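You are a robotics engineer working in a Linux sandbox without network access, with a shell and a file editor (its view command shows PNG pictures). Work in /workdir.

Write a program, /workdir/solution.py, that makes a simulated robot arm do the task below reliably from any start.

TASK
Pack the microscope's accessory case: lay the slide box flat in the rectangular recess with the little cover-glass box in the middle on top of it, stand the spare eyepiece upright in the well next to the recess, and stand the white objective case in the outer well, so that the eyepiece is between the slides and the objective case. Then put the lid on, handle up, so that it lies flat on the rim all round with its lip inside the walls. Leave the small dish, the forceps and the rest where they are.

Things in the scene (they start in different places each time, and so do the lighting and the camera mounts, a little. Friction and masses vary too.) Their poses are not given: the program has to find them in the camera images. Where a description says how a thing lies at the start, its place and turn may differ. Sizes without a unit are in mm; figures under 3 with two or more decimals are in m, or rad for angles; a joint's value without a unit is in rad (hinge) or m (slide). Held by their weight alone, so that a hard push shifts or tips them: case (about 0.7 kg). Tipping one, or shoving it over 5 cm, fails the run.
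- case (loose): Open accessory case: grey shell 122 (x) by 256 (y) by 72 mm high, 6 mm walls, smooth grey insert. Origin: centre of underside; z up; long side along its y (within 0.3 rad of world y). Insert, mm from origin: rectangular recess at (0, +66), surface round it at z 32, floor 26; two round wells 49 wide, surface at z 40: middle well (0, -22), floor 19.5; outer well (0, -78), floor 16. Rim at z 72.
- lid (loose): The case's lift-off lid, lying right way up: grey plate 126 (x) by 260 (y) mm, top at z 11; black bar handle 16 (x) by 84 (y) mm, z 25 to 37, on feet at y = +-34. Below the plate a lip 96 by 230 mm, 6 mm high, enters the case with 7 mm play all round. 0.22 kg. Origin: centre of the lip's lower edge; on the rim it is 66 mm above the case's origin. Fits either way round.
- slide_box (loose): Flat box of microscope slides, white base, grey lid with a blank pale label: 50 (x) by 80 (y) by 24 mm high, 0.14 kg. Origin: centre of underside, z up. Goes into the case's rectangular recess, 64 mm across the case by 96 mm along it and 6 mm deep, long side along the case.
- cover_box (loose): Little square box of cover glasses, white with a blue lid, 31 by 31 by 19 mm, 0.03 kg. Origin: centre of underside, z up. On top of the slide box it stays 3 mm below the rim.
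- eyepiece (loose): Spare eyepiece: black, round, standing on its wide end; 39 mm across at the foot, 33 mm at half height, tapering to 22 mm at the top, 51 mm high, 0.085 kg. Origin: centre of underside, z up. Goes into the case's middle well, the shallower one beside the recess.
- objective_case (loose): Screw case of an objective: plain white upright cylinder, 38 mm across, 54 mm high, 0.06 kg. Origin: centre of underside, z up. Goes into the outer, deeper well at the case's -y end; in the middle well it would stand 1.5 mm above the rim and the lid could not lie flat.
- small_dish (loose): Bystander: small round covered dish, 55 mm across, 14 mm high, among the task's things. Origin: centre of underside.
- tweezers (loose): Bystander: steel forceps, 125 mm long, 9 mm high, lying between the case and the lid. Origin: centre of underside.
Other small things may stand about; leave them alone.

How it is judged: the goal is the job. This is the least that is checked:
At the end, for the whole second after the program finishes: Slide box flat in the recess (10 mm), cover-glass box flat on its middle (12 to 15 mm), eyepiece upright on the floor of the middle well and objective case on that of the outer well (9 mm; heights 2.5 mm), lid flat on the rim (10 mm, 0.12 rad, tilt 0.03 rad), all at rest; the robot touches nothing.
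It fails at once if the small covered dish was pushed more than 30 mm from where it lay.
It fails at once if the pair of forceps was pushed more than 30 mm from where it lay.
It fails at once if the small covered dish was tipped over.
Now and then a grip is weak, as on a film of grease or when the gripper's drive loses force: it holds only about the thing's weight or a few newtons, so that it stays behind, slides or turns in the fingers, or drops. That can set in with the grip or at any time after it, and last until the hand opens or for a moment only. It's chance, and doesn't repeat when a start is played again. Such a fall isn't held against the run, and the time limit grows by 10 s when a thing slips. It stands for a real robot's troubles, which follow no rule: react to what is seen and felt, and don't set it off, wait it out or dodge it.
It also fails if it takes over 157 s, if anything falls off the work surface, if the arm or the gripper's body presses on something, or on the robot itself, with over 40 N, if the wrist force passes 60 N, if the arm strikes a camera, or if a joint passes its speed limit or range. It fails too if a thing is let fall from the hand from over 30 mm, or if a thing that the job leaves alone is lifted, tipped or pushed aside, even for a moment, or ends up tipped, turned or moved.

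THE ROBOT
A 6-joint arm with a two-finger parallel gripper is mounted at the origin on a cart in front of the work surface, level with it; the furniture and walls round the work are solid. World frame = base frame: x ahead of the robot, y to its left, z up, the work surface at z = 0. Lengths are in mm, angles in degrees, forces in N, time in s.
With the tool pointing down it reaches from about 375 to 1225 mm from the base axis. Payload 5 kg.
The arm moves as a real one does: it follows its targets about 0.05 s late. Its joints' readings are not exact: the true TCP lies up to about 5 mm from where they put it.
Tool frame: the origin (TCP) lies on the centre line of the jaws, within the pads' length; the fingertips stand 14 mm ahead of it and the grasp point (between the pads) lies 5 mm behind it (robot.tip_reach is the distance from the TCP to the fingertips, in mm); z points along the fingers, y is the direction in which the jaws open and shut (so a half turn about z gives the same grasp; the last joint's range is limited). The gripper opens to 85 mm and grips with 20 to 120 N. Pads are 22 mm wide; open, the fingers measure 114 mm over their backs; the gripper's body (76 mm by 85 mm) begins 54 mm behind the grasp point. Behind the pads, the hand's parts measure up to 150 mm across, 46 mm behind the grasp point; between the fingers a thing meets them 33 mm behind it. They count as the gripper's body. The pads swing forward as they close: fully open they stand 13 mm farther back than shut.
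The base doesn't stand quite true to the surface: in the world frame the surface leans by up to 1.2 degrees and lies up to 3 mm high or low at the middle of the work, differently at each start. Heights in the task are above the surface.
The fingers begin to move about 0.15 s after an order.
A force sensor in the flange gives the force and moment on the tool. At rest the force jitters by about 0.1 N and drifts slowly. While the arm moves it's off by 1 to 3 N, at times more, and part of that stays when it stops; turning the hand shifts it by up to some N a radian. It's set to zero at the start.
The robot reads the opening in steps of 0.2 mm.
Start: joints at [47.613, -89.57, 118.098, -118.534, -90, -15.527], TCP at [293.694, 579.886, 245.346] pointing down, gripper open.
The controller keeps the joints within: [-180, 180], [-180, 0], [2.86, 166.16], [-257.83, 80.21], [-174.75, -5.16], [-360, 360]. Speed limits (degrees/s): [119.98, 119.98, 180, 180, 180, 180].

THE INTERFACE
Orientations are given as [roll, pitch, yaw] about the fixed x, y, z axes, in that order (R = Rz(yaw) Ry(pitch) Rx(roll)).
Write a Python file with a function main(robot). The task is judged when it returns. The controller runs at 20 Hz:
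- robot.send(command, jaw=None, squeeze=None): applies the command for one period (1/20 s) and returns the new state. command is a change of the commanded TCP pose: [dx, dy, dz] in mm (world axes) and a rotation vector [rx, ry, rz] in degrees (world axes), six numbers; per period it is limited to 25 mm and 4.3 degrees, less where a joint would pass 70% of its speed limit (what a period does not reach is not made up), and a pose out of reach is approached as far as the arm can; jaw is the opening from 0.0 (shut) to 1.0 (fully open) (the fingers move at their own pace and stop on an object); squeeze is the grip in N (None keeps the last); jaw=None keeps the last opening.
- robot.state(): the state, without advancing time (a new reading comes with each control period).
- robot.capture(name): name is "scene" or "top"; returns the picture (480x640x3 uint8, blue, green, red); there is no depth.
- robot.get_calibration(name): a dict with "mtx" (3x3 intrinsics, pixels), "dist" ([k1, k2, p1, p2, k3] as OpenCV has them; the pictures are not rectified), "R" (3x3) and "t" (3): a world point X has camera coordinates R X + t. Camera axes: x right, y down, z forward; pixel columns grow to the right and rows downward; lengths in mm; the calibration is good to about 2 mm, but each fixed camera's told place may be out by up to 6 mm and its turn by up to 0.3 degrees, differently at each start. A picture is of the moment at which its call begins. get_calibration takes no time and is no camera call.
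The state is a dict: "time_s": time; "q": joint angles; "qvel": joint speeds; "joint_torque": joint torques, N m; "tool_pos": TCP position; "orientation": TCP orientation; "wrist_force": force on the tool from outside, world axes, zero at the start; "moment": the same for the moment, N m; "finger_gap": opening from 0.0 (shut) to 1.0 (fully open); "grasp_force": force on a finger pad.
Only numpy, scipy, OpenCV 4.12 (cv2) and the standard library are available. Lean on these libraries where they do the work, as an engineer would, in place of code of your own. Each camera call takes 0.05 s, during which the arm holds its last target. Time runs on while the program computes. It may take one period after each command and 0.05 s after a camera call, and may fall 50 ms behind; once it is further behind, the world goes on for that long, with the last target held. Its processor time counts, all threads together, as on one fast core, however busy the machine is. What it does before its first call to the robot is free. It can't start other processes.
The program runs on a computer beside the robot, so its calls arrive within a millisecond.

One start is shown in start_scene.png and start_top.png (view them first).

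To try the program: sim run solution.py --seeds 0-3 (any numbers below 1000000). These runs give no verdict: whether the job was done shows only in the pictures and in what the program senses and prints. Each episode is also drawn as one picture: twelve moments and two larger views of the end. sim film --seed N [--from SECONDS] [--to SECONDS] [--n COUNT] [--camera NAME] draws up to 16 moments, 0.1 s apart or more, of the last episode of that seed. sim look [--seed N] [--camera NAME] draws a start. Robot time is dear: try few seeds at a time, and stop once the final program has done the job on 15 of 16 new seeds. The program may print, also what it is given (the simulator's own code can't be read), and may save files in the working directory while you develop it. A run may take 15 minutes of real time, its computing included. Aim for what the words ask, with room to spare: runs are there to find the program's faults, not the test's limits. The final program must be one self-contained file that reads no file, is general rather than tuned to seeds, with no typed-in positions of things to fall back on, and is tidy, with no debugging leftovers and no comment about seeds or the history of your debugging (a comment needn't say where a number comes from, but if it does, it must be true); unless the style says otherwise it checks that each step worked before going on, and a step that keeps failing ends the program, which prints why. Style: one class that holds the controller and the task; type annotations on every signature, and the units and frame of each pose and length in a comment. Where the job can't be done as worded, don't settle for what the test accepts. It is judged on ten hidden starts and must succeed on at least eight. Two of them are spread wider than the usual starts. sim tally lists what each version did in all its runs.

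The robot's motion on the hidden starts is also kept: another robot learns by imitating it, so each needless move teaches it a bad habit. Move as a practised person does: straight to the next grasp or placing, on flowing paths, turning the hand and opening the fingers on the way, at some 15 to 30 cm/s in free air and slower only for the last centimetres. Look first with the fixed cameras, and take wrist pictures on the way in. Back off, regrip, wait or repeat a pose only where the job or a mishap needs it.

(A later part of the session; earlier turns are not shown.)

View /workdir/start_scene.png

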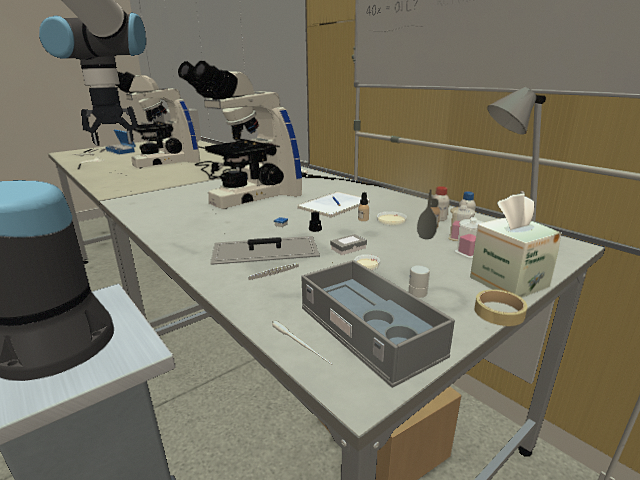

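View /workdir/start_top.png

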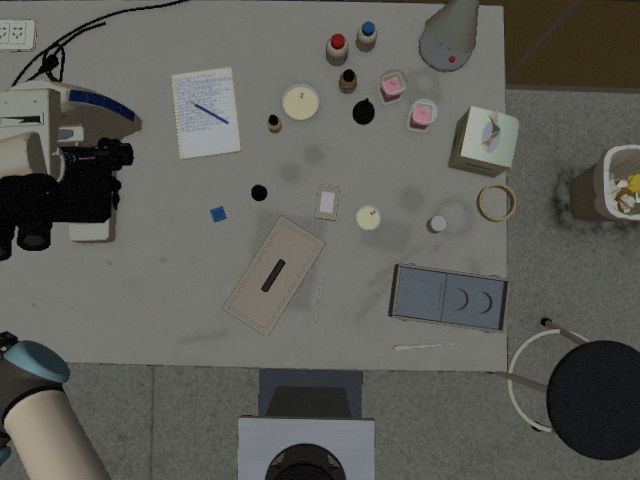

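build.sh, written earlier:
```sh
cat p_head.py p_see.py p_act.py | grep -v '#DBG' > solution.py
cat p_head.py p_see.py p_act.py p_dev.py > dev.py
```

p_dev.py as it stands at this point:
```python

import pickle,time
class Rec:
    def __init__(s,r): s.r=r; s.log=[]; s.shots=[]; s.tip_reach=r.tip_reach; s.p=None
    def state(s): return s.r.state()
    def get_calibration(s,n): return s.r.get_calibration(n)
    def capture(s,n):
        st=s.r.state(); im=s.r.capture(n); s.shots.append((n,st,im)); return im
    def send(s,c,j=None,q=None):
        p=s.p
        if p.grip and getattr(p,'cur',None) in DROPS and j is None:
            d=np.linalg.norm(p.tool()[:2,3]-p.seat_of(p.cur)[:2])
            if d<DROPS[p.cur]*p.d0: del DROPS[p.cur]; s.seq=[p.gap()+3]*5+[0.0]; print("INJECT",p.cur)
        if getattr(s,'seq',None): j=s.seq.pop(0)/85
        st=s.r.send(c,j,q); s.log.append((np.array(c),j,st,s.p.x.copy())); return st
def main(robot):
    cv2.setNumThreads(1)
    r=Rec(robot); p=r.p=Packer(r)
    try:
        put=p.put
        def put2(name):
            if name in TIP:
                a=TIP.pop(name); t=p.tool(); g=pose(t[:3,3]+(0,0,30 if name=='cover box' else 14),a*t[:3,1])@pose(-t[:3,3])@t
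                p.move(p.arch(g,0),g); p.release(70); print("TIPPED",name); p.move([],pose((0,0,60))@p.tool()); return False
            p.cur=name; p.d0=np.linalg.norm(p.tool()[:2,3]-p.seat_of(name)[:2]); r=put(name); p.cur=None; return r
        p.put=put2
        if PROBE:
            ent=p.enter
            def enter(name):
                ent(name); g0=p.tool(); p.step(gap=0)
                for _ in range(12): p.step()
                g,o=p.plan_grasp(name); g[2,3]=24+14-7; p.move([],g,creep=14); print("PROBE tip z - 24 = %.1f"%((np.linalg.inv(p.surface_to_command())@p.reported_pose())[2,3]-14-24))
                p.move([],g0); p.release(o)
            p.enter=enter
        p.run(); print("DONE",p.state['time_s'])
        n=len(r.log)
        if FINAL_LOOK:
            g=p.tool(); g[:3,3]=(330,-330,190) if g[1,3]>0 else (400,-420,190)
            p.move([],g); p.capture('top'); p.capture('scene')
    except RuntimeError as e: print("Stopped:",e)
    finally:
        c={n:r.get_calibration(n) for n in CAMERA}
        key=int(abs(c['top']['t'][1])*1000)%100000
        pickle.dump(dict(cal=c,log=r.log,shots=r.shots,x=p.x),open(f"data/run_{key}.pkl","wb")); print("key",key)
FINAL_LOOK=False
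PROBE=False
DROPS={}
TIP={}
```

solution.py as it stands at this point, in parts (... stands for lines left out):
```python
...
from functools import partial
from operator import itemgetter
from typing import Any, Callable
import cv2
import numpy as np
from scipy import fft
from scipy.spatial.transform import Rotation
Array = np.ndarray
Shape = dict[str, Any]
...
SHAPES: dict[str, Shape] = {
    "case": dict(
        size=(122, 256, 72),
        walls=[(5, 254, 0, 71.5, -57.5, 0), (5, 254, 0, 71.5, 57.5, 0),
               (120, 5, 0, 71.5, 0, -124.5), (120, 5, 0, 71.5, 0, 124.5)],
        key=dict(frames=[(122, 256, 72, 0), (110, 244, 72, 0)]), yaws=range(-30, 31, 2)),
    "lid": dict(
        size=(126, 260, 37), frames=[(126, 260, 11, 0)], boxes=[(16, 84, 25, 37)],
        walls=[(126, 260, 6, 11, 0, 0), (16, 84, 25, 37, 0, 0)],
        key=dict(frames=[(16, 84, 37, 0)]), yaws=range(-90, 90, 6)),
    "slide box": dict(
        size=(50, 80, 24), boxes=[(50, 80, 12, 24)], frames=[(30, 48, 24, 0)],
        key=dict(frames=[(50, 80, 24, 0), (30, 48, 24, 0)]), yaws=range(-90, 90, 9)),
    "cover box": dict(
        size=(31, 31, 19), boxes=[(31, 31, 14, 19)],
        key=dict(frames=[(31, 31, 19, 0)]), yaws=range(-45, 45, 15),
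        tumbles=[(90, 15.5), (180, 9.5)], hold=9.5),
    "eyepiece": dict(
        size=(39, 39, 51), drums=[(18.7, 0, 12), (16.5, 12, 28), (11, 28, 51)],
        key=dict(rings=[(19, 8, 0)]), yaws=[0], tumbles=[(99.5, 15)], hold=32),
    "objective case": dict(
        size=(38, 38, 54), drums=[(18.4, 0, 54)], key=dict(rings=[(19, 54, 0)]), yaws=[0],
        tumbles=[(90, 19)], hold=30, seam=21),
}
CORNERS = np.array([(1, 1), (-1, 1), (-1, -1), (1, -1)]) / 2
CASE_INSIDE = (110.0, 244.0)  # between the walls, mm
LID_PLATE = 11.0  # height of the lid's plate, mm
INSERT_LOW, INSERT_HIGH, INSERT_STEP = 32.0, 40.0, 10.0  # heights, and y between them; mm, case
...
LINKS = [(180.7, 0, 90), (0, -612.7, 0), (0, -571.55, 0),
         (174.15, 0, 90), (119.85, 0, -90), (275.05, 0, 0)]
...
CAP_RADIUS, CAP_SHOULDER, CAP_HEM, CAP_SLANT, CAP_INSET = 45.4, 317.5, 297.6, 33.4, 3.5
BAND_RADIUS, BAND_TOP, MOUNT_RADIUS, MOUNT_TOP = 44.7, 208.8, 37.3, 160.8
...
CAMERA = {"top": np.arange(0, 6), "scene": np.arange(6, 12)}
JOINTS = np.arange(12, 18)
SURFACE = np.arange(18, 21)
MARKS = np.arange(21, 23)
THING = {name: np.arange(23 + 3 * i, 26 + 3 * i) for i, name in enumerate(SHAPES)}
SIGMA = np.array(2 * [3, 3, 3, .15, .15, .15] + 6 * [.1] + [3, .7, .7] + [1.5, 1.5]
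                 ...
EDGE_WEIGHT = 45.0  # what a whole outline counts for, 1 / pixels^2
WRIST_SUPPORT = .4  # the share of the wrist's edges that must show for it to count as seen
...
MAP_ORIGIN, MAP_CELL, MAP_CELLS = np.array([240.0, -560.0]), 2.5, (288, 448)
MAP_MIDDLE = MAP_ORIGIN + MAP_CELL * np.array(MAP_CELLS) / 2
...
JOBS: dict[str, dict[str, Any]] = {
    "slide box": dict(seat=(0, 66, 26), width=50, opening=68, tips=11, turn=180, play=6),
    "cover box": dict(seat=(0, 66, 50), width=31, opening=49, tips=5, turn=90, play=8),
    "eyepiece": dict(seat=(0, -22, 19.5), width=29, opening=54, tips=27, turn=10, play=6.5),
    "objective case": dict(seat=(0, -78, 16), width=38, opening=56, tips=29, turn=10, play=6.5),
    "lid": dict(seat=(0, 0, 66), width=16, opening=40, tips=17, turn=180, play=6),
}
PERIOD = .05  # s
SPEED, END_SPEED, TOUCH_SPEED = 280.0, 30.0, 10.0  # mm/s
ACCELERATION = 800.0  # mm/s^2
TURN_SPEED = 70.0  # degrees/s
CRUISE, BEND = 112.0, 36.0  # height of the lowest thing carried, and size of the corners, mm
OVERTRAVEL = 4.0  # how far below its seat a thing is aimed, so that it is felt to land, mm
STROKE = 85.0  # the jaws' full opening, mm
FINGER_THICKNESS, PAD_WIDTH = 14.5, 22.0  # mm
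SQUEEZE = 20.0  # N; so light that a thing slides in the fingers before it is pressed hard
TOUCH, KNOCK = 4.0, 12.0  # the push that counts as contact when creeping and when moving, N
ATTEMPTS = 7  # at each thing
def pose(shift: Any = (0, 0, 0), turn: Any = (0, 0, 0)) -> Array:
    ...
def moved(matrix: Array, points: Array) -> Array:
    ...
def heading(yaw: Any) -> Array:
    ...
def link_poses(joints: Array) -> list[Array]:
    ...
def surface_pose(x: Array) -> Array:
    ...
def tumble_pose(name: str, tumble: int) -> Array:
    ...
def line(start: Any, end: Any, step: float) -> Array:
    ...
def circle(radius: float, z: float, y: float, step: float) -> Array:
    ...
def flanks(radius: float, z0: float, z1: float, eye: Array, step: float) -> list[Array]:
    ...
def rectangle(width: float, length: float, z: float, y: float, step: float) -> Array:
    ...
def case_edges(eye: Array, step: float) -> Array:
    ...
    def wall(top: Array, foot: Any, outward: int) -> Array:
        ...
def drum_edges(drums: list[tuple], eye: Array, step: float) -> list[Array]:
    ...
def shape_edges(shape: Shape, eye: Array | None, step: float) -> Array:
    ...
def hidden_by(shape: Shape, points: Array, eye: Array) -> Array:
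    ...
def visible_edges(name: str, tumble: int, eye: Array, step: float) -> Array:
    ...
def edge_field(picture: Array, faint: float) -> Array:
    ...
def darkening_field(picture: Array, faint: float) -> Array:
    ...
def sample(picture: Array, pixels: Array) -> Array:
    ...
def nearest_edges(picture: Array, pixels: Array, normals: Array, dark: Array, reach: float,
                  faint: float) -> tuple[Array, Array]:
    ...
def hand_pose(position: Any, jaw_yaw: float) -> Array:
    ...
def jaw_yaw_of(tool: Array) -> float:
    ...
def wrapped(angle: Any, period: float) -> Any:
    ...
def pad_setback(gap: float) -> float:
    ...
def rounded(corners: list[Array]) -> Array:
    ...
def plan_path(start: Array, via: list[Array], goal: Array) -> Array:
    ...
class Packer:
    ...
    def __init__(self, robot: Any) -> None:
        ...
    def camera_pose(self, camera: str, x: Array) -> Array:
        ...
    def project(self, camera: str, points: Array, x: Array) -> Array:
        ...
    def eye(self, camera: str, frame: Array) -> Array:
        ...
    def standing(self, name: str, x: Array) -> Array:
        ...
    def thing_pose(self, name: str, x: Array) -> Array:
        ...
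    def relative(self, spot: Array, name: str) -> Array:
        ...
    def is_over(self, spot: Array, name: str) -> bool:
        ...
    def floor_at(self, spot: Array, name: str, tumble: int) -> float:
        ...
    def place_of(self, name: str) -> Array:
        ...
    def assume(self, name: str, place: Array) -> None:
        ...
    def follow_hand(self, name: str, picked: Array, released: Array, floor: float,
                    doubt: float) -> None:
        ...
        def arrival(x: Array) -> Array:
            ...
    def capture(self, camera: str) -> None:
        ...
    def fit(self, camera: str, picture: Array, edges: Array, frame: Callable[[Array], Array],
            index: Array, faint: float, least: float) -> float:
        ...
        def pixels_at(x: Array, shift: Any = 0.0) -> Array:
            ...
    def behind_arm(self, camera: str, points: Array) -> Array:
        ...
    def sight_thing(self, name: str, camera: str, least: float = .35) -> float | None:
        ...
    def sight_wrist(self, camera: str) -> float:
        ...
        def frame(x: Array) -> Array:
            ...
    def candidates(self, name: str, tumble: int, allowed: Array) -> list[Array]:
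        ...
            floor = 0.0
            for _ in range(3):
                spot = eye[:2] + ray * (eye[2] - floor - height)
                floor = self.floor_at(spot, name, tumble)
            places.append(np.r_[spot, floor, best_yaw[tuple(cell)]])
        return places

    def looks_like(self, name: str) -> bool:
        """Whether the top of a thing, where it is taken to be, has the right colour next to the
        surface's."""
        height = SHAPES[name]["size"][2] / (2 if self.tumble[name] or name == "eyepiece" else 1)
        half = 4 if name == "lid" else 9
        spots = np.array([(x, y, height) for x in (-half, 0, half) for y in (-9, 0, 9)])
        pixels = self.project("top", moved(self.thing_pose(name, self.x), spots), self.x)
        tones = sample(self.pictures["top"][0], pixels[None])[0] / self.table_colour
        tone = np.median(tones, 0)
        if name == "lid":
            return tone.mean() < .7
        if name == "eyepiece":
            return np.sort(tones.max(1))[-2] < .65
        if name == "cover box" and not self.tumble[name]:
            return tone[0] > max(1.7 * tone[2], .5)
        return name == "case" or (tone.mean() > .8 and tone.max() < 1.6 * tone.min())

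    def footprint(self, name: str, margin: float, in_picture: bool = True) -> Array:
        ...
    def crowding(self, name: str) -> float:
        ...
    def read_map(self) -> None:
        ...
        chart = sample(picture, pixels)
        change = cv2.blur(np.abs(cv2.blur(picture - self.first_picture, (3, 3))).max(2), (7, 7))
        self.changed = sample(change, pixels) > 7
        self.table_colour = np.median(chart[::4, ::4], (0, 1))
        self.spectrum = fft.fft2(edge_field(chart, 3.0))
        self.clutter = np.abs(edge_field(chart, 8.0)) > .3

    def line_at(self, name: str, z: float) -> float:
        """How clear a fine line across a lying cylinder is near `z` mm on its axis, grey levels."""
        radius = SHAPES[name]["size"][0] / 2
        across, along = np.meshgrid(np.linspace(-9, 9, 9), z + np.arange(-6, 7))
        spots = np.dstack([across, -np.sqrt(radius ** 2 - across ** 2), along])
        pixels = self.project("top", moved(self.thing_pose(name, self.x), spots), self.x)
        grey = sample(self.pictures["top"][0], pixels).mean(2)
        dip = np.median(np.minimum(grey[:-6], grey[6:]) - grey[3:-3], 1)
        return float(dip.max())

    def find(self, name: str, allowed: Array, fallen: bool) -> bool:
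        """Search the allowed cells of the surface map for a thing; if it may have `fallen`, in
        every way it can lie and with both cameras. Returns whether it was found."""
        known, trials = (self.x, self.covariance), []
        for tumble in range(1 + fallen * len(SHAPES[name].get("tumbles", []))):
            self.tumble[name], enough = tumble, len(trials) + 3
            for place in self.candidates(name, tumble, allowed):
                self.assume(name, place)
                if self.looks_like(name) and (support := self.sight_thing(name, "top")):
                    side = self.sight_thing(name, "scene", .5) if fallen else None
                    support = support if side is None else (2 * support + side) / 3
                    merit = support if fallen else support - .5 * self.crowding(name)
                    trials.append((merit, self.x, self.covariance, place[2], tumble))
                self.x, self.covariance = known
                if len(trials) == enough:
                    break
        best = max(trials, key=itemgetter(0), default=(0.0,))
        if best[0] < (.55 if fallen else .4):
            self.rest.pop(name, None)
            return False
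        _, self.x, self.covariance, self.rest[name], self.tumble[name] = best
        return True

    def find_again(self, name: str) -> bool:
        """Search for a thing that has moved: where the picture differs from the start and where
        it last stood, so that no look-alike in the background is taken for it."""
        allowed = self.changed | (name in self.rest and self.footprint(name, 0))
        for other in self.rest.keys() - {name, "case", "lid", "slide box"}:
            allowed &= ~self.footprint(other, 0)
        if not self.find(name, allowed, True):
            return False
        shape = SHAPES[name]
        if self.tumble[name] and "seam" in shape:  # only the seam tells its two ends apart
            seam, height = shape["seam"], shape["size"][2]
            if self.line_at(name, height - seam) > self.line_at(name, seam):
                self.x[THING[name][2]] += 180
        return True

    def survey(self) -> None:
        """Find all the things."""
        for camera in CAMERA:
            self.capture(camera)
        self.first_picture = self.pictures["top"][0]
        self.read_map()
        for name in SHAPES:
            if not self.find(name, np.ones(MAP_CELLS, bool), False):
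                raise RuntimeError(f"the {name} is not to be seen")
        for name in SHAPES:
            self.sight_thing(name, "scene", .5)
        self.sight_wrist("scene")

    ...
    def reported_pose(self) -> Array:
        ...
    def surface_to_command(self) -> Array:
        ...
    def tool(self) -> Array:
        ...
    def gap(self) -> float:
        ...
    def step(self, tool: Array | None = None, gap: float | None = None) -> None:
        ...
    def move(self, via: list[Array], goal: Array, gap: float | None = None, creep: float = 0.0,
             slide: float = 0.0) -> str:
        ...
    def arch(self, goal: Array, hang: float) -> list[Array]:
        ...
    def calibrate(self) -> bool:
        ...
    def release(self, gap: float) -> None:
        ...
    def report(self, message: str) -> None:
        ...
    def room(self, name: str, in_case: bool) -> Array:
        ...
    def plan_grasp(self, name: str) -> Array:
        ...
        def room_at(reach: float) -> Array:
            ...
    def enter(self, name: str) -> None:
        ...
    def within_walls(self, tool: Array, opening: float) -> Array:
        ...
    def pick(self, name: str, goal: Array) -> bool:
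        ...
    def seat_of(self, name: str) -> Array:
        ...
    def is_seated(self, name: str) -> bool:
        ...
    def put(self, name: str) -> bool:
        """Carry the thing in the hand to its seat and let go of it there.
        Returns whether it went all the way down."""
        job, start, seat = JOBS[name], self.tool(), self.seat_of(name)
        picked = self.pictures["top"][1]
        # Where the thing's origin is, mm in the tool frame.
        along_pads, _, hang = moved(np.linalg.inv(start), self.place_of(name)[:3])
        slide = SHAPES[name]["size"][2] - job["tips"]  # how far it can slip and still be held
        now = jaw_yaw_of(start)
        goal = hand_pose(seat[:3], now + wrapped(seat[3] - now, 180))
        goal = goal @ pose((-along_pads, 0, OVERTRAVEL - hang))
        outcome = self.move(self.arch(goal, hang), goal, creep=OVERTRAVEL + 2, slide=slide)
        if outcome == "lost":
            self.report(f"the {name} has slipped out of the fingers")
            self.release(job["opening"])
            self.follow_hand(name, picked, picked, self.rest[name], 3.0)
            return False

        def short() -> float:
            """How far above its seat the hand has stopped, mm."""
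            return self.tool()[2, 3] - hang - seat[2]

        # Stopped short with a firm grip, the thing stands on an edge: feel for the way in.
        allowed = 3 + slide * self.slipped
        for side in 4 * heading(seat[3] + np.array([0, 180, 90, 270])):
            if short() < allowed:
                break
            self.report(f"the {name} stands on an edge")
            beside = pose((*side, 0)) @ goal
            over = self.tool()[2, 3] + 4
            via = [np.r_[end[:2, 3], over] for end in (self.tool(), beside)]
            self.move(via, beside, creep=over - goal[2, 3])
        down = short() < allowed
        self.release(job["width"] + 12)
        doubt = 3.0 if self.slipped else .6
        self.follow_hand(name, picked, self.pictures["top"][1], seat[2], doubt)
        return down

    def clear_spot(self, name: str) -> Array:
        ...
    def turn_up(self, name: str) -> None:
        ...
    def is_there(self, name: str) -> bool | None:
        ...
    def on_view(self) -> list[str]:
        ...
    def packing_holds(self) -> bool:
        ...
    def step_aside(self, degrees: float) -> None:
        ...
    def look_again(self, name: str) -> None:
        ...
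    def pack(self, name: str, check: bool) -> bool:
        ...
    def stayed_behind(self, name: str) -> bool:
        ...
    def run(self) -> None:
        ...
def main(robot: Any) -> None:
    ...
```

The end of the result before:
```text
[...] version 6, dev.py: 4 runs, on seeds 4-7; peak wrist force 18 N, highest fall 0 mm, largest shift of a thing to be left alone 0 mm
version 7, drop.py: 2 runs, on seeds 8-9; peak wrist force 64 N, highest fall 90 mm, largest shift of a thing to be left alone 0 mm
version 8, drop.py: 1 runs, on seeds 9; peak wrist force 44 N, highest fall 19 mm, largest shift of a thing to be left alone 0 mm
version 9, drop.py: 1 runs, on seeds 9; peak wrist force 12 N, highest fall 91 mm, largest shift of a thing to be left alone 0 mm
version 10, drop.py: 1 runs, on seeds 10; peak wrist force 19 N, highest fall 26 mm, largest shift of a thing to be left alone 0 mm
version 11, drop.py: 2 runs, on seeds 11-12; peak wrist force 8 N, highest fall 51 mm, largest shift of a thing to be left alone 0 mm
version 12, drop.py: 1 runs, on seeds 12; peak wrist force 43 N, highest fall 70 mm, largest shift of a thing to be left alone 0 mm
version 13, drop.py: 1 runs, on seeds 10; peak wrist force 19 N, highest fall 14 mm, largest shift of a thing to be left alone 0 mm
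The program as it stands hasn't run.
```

```bash
cd /workdir; cat p_head.py p_see.py | sed -n 278,470p; cat fa.py; ls data
```

```text
    along = normals[:, None, ::-1] * (1, -1)
    profile = np.atleast_3d(sum(sample(picture, across + k * along) for k in (-1, 0, 1)) / 3)
    rise = (profile[:, 6:] - profile[:, :-6]) / 1.5
    contrast = np.sqrt((rise ** 2).mean(2)) * (dark[:, None] * rise.sum(2) <= 0)
    steps, mid = steps[4:-4], contrast[:, 1:-1]
    peaks = mid * ((mid >= contrast[:, :-2]) & (mid >= contrast[:, 2:]))
    best = np.argmax(np.sqrt(peaks) * np.exp(-(steps / reach) ** 2), 1)
    peak = peaks[np.arange(len(best)), best]
    return steps[best], peak ** 2 / (peak ** 2 + faint ** 2)


def hand_pose(position: Any, jaw_yaw: float) -> Array:
    """Tool pose, pointing down, with the jaws moving along `jaw_yaw` (mm, surface frame)."""
    return pose(position, (0, 0, jaw_yaw + 90)) @ pose(turn=(180, 0, 0))


def jaw_yaw_of(tool: Array) -> float:
    """Angle from the x axis of the direction in which the jaws of a tool pose move."""
    return float(np.degrees(np.arctan2(tool[1, 1], tool[0, 1])))


def wrapped(angle: Any, period: float) -> Any:
    """The angle nearest to zero that equals `angle` up to whole periods."""
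    return (angle + period / 2) % period - period / 2


def pad_setback(gap: float) -> float:
    """How much farther back (mm) the pads stand at this opening (mm) than when shut."""
    # Each finger swings on a link 57.5 mm long, which points straight ahead at an 11 mm opening.
    return 57.2 - float(np.sqrt(57.5 ** 2 - (gap / 2 - 5.5) ** 2))


def rounded(corners: list[Array]) -> Array:
    """Points 0.5 mm apart along a polyline (mm, any frame) whose corners are rounded off."""
    points, u = [corners[0]], np.linspace(0, 1, 40)[:, None]
    for a, b, c in zip(corners, corners[1:], corners[2:]):
        p, q = (b + (e - b) * min(.5, BEND / (np.linalg.norm(e - b) + 1e-9)) for e in (a, c))
        points += list((1 - u) ** 2 * p + 2 * u * (1 - u) * b + u ** 2 * q)
    points = np.array(points + [corners[-1]])
    way = np.r_[0, np.cumsum(np.linalg.norm(np.diff(points, axis=0), axis=1))]
    even = np.linspace(0, way[-1], int(2 * way[-1]) + 5)
    return np.column_stack([np.interp(even, way, axis) for axis in points.T])


def plan_path(start: Array, via: list[Array], goal: Array) -> Array:
    """A path between two tool poses past the points `via` (mm, surface frame). Each row holds the
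    way gone (mm), the highest speed (mm/s), the position, and the turn made (rotation vector).
    The hand turns only between the first and the last corner."""
    points = rounded([start[:3, 3], *via, goal[:3, 3]])
    step = max(np.linalg.norm(points[1] - points[0]), 1e-3)
    way = step * np.arange(len(points))
    first, last = 0.0, way[-1]
    if via:
        first = max(np.linalg.norm(via[0] - points[0]) - BEND, 0)
        last -= max(np.linalg.norm(via[-1] - points[-1]) - BEND, 0)
    share = np.clip((way - first) / max(last - first, step), 0, 1)
    turn = Rotation.from_matrix(goal[:3, :3] @ start[:3, :3].T).as_rotvec(degrees=True)
    turns = np.outer(share ** 2 * (3 - 2 * share), turn)

    bend = np.linalg.norm(np.gradient(np.gradient(points, axis=0), axis=0), axis=1) / step ** 2
    turning = np.linalg.norm(np.gradient(turns, axis=0), axis=1) / step
    limit = np.minimum(np.sqrt(ACCELERATION / (bend + 1e-9)), TURN_SPEED / (turning + 1e-9))
    limit = np.r_[np.minimum(limit[:-1], SPEED), 0]
    braking = 2 * ACCELERATION * way
    speed = np.sqrt(np.minimum.accumulate((limit ** 2 + braking)[::-1])[::-1] - braking + 1e-6)
    return np.column_stack([way, speed, points, turns])


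class Packer:
    """The controller and the task."""

    def __init__(self, robot: Any) -> None:
        self.robot = robot
        self.state = robot.state()
        self.calibration = {name: robot.get_calibration(name) for name in CAMERA}
        self.x = np.zeros(len(SIGMA))  # the filter's state
        self.covariance = np.diag(SIGMA ** 2)
        self.rest: dict[str, float] = {}  # height of the floor under each thing, mm, surface frame
        self.tumble = dict.fromkeys(SHAPES, 0)  # how many times each thing has tipped over
        self.pictures: dict[str, tuple[Array, Array]] = {}  # latest picture and its joint angles
        self.command = self.reported_pose()  # the controller's target, world frame as reported
        self.clutter = np.zeros(MAP_CELLS, bool)  # cells of the surface map that are taken
        self.spectrum = np.zeros(MAP_CELLS, np.complex64)  # Fourier transform of the map's edges
        self.table_colour = np.ones(3)  # blue, green, red
        self.first_picture = np.zeros(0)  # from the top camera
        self.changed = np.zeros(MAP_CELLS, bool)  # cells that look different since then
        self.grip: tuple[float, float] | None = None  # opening (mm) and pad force (N) on a load
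        self.slipped = False  # whether the load has been felt to move in the fingers
        self.packed: list[str] = []  # the things that are in their seats

    # ---------------------------------------------------------------- geometry

    def camera_pose(self, camera: str, x: Array) -> Array:
        """World pose of a camera, corrected by the filter state x."""
        told = np.eye(4)
        told[:3, :3] = self.calibration[camera]["R"].T
        told[:3, 3] = -told[:3, :3] @ self.calibration[camera]["t"]
        return told @ pose(*x[CAMERA[camera]].reshape(2, 3))

    def project(self, camera: str, points: Array, x: Array) -> Array:
        """Pixels [column, row] of world points (mm)."""
        frame, told = self.camera_pose(camera, x), self.calibration[camera]
        local = (points - frame[:3, 3]) @ frame[:3, :3]
        flat = local[..., :2] / local[..., 2:]
        r2 = (flat ** 2).sum(-1, keepdims=True)
        k1, k2, _, _, k3 = told["dist"]
        flat = flat * (1 + r2 * (k1 + r2 * (k2 + r2 * k3)))
        return flat * told["mtx"].diagonal()[:2] + told["mtx"][:2, 2]

    def eye(self, camera: str, frame: Array) -> Array:
        """Where a camera is (mm) in the frame with this world pose."""
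        return moved(np.linalg.inv(frame), self.camera_pose(camera, self.x)[:3, 3])

    def standing(self, name: str, x: Array) -> Array:
        """Pose of a thing in the surface frame for the filter state x."""
        px, py, yaw = x[THING[name]]
        return pose((px, py, self.rest[name]), (0, 0, yaw)) @ tumble_pose(name, self.tumble[name])

    def thing_pose(self, name: str, x: Array) -> Array:
        """World pose of a thing for the filter state x."""
        return surface_pose(x) @ self.standing(name, x)

    def relative(self, spot: Array, name: str) -> Array:
        """A spot [x, y] of the surface frame in a thing's frame, mm."""
        x, y, yaw = self.x[THING[name]]
        return heading(yaw + np.array([0, 90])) @ (spot[:2] - (x, y))

    def is_over(self, spot: Array, name: str) -> bool:
        """Whether a spot [x, y] (mm, surface frame) is within a thing's outline."""
        return name in self.rest and bool(
            (2 * np.abs(self.relative(spot, name)) < SHAPES[name]["size"][:2]).all())

    def floor_at(self, spot: Array, name: str, tumble: int) -> float:
        """The height (mm) at which a thing would rest at a spot [x, y] of the surface frame."""
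        if name not in JOBS:
            return 0.0
        if name != "slide box" and name != "lid" and self.is_over(spot, "slide box"):
            return self.rest["slide box"] + SHAPES["slide box"]["size"][2]
        if not self.is_over(spot, "case"):
            on_lid = name != "lid" and self.is_over(spot, "lid")
            return LID_PLATE if on_lid else 0.0
        inside = self.relative(spot, "case")
        hollows = [name] if name in ("slide box", "lid") else ["eyepiece", "objective case"]
        for x, y, z in (JOBS[hollow]["seat"] for hollow in hollows):
            if np.hypot(*inside - (x, y)) < 9 and not tumble:
                return z
        if name == "lid":
            return SHAPES["case"]["size"][2]
        return INSERT_LOW if inside[1] > INSERT_STEP else INSERT_HIGH

    def place_of(self, name: str) -> Array:
        """The place of a thing (mm, surface frame)."""
        return np.insert(self.x[THING[name]], 2, self.rest[name])

    def assume(self, name: str, place: Array) -> None:
        """Forget what was known of a thing and take it to be near a place (mm, surface frame)."""
        index, self.x, self.covariance = THING[name], self.x.copy(), self.covariance.copy()
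        self.x[index], self.rest[name] = place[[0, 1, 3]], place[2]
        self.covariance[index, :] = self.covariance[:, index] = 0
        self.covariance[index, index] = SIGMA[index] ** 2

    def follow_hand(self, name: str, picked: Array, released: Array, floor: float,
                    doubt: float) -> None:
        """Move a thing in the filter as the hand did between two sets of joint angles, onto a
        floor this high (mm), give or take `doubt` mm. Seeing it there shows the arm's error."""
        def arrival(x: Array) -> Array:
            """Its [x, y, yaw] (mm, surface frame): the jaws centre it and square it up."""
            start, end = (np.linalg.inv(surface_pose(x)) @ link_poses(joints + x[JOINTS])[5]
                          for joints in (picked, released))
            along_pads = (x[THING[name]][:2] - start[:2, 3]) @ start[:2, 0]
            return np.r_[end[:2, 3] + along_pads * end[:2, 0], wrapped(jaw_yaw_of(end), 180)]

        index, place = THING[name], arrival(self.x)
        change = np.eye(len(self.x))
        change[index] = 0
        for i in np.r_[JOINTS, SURFACE, index]:
            nudged = arrival(self.x + .01 * np.eye(len(self.x))[i])
            change[index, i] = wrapped(nudged - place, 180) / .01
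        self.x[index], self.rest[name] = place, floor
        self.covariance = change @ self.covariance @ change.T
        self.covariance[index, index] += np.array([doubt, doubt, 2 * doubt]) ** 2

    # ---------------------------------------------------------------- seeing

    def capture(self, camera: str) -> None:
        """Take a picture and note the joint angles that go with it."""
        joints = self.robot.state()["q"]
        self.pictures[camera] = (self.robot.capture(camera).astype(np.float32), joints)

    def fit(self, camera: str, picture: Array, edges: Array, frame: Callable[[Array], Array],
            index: Array, faint: float, least: float) -> float:
        """Match edge samples (mm, in the frame whose world pose is frame(x)) with a picture.
        Returns the share of them that is there; from `least` on the filter is updated."""
import off,pickle,sys
from off import *
np.set_printoptions(suppress=True,linewidth=200,precision=1,legacy='1.25')
def load(key,t):
    d=pickle.load(open(f"data/run_{key}.pkl","rb"))
    p=Packer(Fake({'state':d['shots'][0][1],'top_cal':d['cal']['top'],'scene_cal':d['cal']['scene'],'top':[d['shots'][0][2]],'scene':[d['shots'][1][2]]})); p.survey()
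    for k in range(2,len(d['shots']),2):
        for n,s,i in d['shots'][k:k+2]: p.pictures[n]=(i.astype(np.float32),s['q']); p.sight_wrist(n)
        if s['time_s']>t: break
    print('t',s['time_s']); p.read_map(); return d,p
if __name__=="__main__":
    d,p=load(sys.argv[1],float(sys.argv[2])); name=sys.argv[3]
    for n in JOBS:
        if n==name: break
        p.assume(n,p.seat_of(n))
    t=time.process_time(); print(p.find_again(name),time.process_time()-t)
    a=d['shots'][0][2].astype(np.float32); b=p.pictures['top'][0]
    u=p.project('top',p.thing_pose(name,p.x)[:3,3],p.x).astype(int) if len(sys.argv)<5 else np.array(eval(sys.argv[4]))
    v=p.project('scene',p.thing_pose(name,p.x)[:3,3],p.x).astype(int)
    ch=cv2.resize(np.uint8(p.changed[::-1,::-1])*255,(640,480))
    cv2.imwrite('pics/z.png',np.vstack([np.hstack([np.abs(a-b).clip(0,60)*4,np.dstack([ch]*3)]),np.hstack([overlay(p,'top',(u[0]-40,u[1]-30,u[0]+40,u[1]+30),8),overlay(p,'scene',(v[0]-40,v[1]-30,v[0]+40,v[1]+30),8)])]))
fly1799214212159817256.pkl
run_52136.pkl
run_58354.pkl
run_61314.pkl
run_63691.pkl
run_68321.pkl
run_74065.pkl
run_74103.pkl
run_84254.pkl
run_90346.pkl
s0.pkl
s1.pkl
s10.pkl
s11.pkl
s12.pkl
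s13.pkl
s14.pkl
s15.pkl
s2.pkl
s3.pkl
s4.pkl
s5.pkl
s6.pkl
s7.pkl
s8.pkl
s9.pkl
```

```bash
cd /workdir; python3 - <<'E'
s=open('p_see.py').read()
a=s.index('    def line_at('); b=s.index('    def find(self')
s=s[:a]+'''    def is_reversed(self, name: str) -> bool:
        """Whether a thing on its side has its top where its foot is taken to be. Only the cover
        box's blue lid and the objective case's fine seam tell their ends apart."""
        radius, _, height = np.divide(SHAPES[name]["size"], (2, 2, 1))
        across, along = np.meshgrid(np.linspace(-9, 9, 9), np.arange(height + 1))
        upper = np.sqrt(radius ** 2 - across ** 2 * ("drums" in SHAPES[name]))
        colours = self.colours_at(name, np.dstack([across, -upper, along]))
        if name == "cover box":
            blue = (colours[..., 0] - colours[..., 2]).mean(1)
            return bool(blue[:6].mean() > blue[-6:].mean())
        if name == "objective case":
            grey, seam = colours.mean(2), SHAPES[name]["seam"]
            dip = np.median(np.minimum(grey[:-6], grey[6:]) - grey[3:-3], 1)
            return bool(dip[::-1][seam - 6:seam + 1].max() > dip[seam - 6:seam + 1].max())
        return False

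'''+s[b:]
s=s.replace('''    def looks_like(self''','''    def colours_at(self, name: str, spots: Array) -> Array:
        """The colours in the latest top picture of a grid of points (mm, in a thing's frame)."""
        pixels = self.project("top", moved(self.thing_pose(name, self.x), spots), self.x)
        return sample(self.pictures["top"][0], pixels)

    def looks_like(self''')
s=s.replace('''        pixels = self.project("top", moved(self.thing_pose(name, self.x), spots), self.x)
        tones = sample(self.pictures["top"][0], pixels[None])[0] / self.table_colour
''','''        tones = self.colours_at(name, spots[None])[0] / self.table_colour
''')
a=s.index('        for other in self.rest.keys() - {name, "case", "lid", "slide box"}'); b=s.index('    def survey')
s=s[:a]+'''        floors = {"case", "lid"} | ({"slide box"} if name in ("cover box", "lid", "case") else set())
        for other in self.rest.keys() - floors - {name}:
            allowed &= ~self.footprint(other, 0)
        if not self.find(name, allowed, True):
            return False
        if self.tumble[name] == 1 and self.is_reversed(name):
            self.x[THING[name][2]] += 180
        return True

'''+s[b:]
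s=s.replace('''        floors = {"case", "lid"} | ({"slide box"} if name in ("cover box", "lid", "case") else set())
''','''        floors = {"case", "lid"} if "drums" in SHAPES[name] else {"case", "lid", "slide box"}
''')
s=s.replace("(.55 if fallen else .4)","(.57 if fallen else .4)")
open('p_see.py','w').write(s)
s=open('p_act.py').read()
s=s.replace('''        # Stopped short with a firm grip, the thing stands on an edge: feel for the way in.
        allowed = 3 + slide * self.slipped
        for side in 4 * heading(seat[3] + np.array([0, 180, 90, 270])):
            if short() < allowed:
''','''        # Stopped short with a firm grip, the thing stands on an edge: feel for the way in. But
        # what was taken from within the case may be held aslant, and rights itself when let go.
        allowed = 3 + slide * self.slipped
        for side in 4 * heading(seat[3] + np.array([0, 180, 90, 270])):
            if short() < allowed or self.is_over(start[:2, 3], "case"):
''')
open('p_act.py','w').write(s)
E
sh build.sh; awk 'length>100' solution.py
sed -i 's/pickle.dump(dict(cal=c,log=r.log,shots=r.shots,/pickle.dump(dict(cal=c,log=r.log,shots=r.shots[:44],/' p_dev.py; sh build.sh
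(cat dev.py; echo "DROPS={'lid':.85}; TIP={'cover box':72}") > drop.py; sim run drop.py --seeds 13
```

```text
seed 13: ran (64.02 s, 1.82 s of it while the program computed)
  peaks (forces smoothed over 0.04 s; joint_speed as a share of its limit): {'wrist_N': 15.6, 'joint_speed': 0.52}
  printed:
      grip slide box [49.3 22.1] 4.5083
    slide box touched gap 49.3 short 1.4  7.1083
      7.4 s: the slide box is set down
      grip cover box [30.4 21.3] 10.0583
        there slide box 0.81 0.84 [ 2.7 -1.9  0.   0.3]
    TIPPED cover box
        there cover box None None [  77.7 -275.   -50.    39.9]
     13.0 s: looking for the cover box again
    cover box [(0.67, array([477., -47., 173.]), np.float64(50.0), 1), (0.63, array([481., -18.,  -8.]), np.float64(50.0), 1), (0.58, array([ 542., -309.,  134.]), np.float64(0.0), 1), (0.74, array([ 538., -313.,   47.]), np.float64(0.0), 2), (0.76, array([480., -24.,  82.]), np.float64(50.0), 2), (0.72, array([480., -24.,  83.]), np.float64(50.0), 2)]
        there case 0.63 None False
        there eyepiece 0.97 0.7 [212.2  64.7 -19.5   8.1]
        there objective case 0.87 0.83 [148.1 -31.  -16.    7.9]
        there lid 0.8 0.63 [-79.4 392.  -66.  -25.9]
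        there slide box 0.78 None [ 2.7 -1.9  0.   0.5]
      grip cover box [0. 1.] 20.2
     20.7 s: looking for the cover box again
    cover box [(0.74, array([477., -47., 173.]), np.float64(50.0), 1), (0.72, array([473., -17., 350.]), np.float64(50.0), 1), (0.54, array([ 539., -309.,  128.]), np.float64(0.0), 1), (0.75, array([ 538., -313.,   47.]), np.float64(0.0), 2), (0.73, array([480., -24.,  81.]), np.float64(50.0), 2), (0.71, array([480., -24.,  82.]), np.float64(50.0), 2)]
        there case 0.61 0.83 False
        there eyepiece 0.97 0.95 [212.1  64.7 -19.5   8. ]
        there objective case 0.86 0.83 [148.  -31.1 -16.    7.8]
        there lid 0.81 0.74 [-79.5 391.9 -66.  -25.9]
        there slide box 0.81 None [ 2.7 -2.   0.   0.6]
      grip cover box [30.4 21.1] 25.0083
      turn_up 0 touched -1.8 30.4367681498829 [612.5 100. ]
      grip cover box [30.4 26.8] 32.2083
      turn_up 45 touched 1.0 30.4367681498829 [612.5 100. ]
     35.9 s: looking for the cover box again
    cover box [(0.73, array([612., 100., 177.]), np.float64(0.0), 1), (0.63, array([477., -47., 173.]), np.float64(50.0), 1), (0.69, array([480., -18.,  -8.]), np.float64(50.0), 1), (0.63, array([480., -24.,  82.]), np.float64(50.0), 2), (0.62, array([480., -24.,  83.]), np.float64(50.0), 2), (0.73, array([480., -24.,  82.]), np.float64(32.0), 2)]
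        there case None 0.83 False
        there eyepiece 0.97 0.95 [212.1  64.7 -19.5   7.9]
        there objective case 0.86 0.82 [148.1 -31.1 -16.    7.4]
        there lid 0.81 0.76 [-79.6 391.8 -66.  -25.8]
        there slide box 0.82 0.84 [ 2.8 -2.   0.   0.7]
      grip cover box [0.  1.8] 43.1667
     43.7 s: looking for the cover box again
    cover box [(0.75, array([615., 100., 186.]), np.float64(0.0), 1), (0.76, array([477., -44., 170.]), np.float64(50.0), 1), (0.71, array([473., -15., 352.]), np.float64(50.0), 1), (0.75, array([481., -21.,  84.]), np.float64(50.0), 2), (0.73, array([478., -38.,  83.]), np.float64(50.0), 2), (0.61, array([613., 105.,  96.]), np.float64(0.0), 2)]
        there case 0.62 0.82 False
        there eyepiece 0.97 0.95 [212.2  64.7 -19.5   7.9]
        there objective case 0.86 0.82 [148.2 -31.1 -16.    7.2]
        there lid 0.8 0.76 [-79.5 391.8 -66.  -25.8]
        there slide box 0.69 None [ 2.8 -1.9  0.   0.7]
      grip cover box [0. 1.] 49.25
     49.8 s: looking for the cover box again
    cover box [(0.75, array([615., 100., 186.]), np.float64(0.0), 1), (0.77, array([477., -44., 170.]), np.float64(50.0), 1), (0.72, array([473., -15., 351.]), np.float64(50.0), 1), (0.72, array([481., -21.,  83.]), np.float64(50.0), 2), (0.72, array([479., -38.,  83.]), np.float64(50.0), 2), (0.6, array([613., 105.,  96.]), np.float64(0.0), 2)]
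        there case 0.63 0.84 False
        there eyepiece 0.96 0.94 [212.2  64.6 -19.5   7.8]
        there objective case 0.87 0.83 [148.2 -31.2 -16.    6.9]
        there lid 0.8 0.77 [-79.5 391.8 -66.  -25.8]
        there slide box 0.7 None [ 2.9 -1.8  0.   0.7]
      grip cover box [0. 1.] 54.825
     55.3 s: looking for the cover box again
    cover box [(0.75, array([615., 100., 186.]), np.float64(0.0), 1), (0.76, array([477., -44., 170.]), np.float64(50.0), 1), (0.71, array([473., -15., 352.]), np.float64(50.0), 1), (0.71, array([481., -21.,  84.]), np.float64(50.0), 2), (0.69, array([478., -39.,  82.]), np.float64(50.0), 2), (0.42, array([614.,  95.,  88.]), np.float64(0.0), 2)]
        there case 0.62 0.84 False
        there eyepiece 0.98 0.95 [212.3  64.6 -19.5   7.7]
        there objective case 0.87 0.82 [148.2 -31.3 -16.    6.7]
        there lid 0.8 0.77 [-79.5 391.9 -66.  -25.8]
        there slide box 0.71 None [ 3.  -1.7  0.   0.7]
      grip cover box [0. 1.] 60.375
     60.9 s: looking for the cover box again
    cover box [(0.73, array([615., 100., 185.]), np.float64(0.0), 1), (0.72, array([477., -45., 171.]), np.float64(50.0), 1), (0.72, array([473., -15., 352.]), np.float64(50.0), 1), (0.74, array([481., -21.,  84.]), np.float64(50.0), 2), (0.71, array([478., -39.,  83.]), np.float64(50.0), 2), (0.74, array([481., -21.,  82.]), np.float64(32.0), 2)]
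        there case 0.62 0.84 False
        there eyepiece 0.97 0.94 [212.3  64.6 -19.5   7.6]
        there objective case 0.88 0.82 [148.2 -31.3 -16.    6.5]
        there lid 0.81 0.77 [-79.5 391.9 -66.  -25.8]
        there slide box 0.71 None [ 3.  -1.7  0.   0.7]
    Stopped: the cover box is not packed after 7 attempts
    key 65068
seed 13 drawn, picture: /workdir/pics/film_35_13.png
1 run
```

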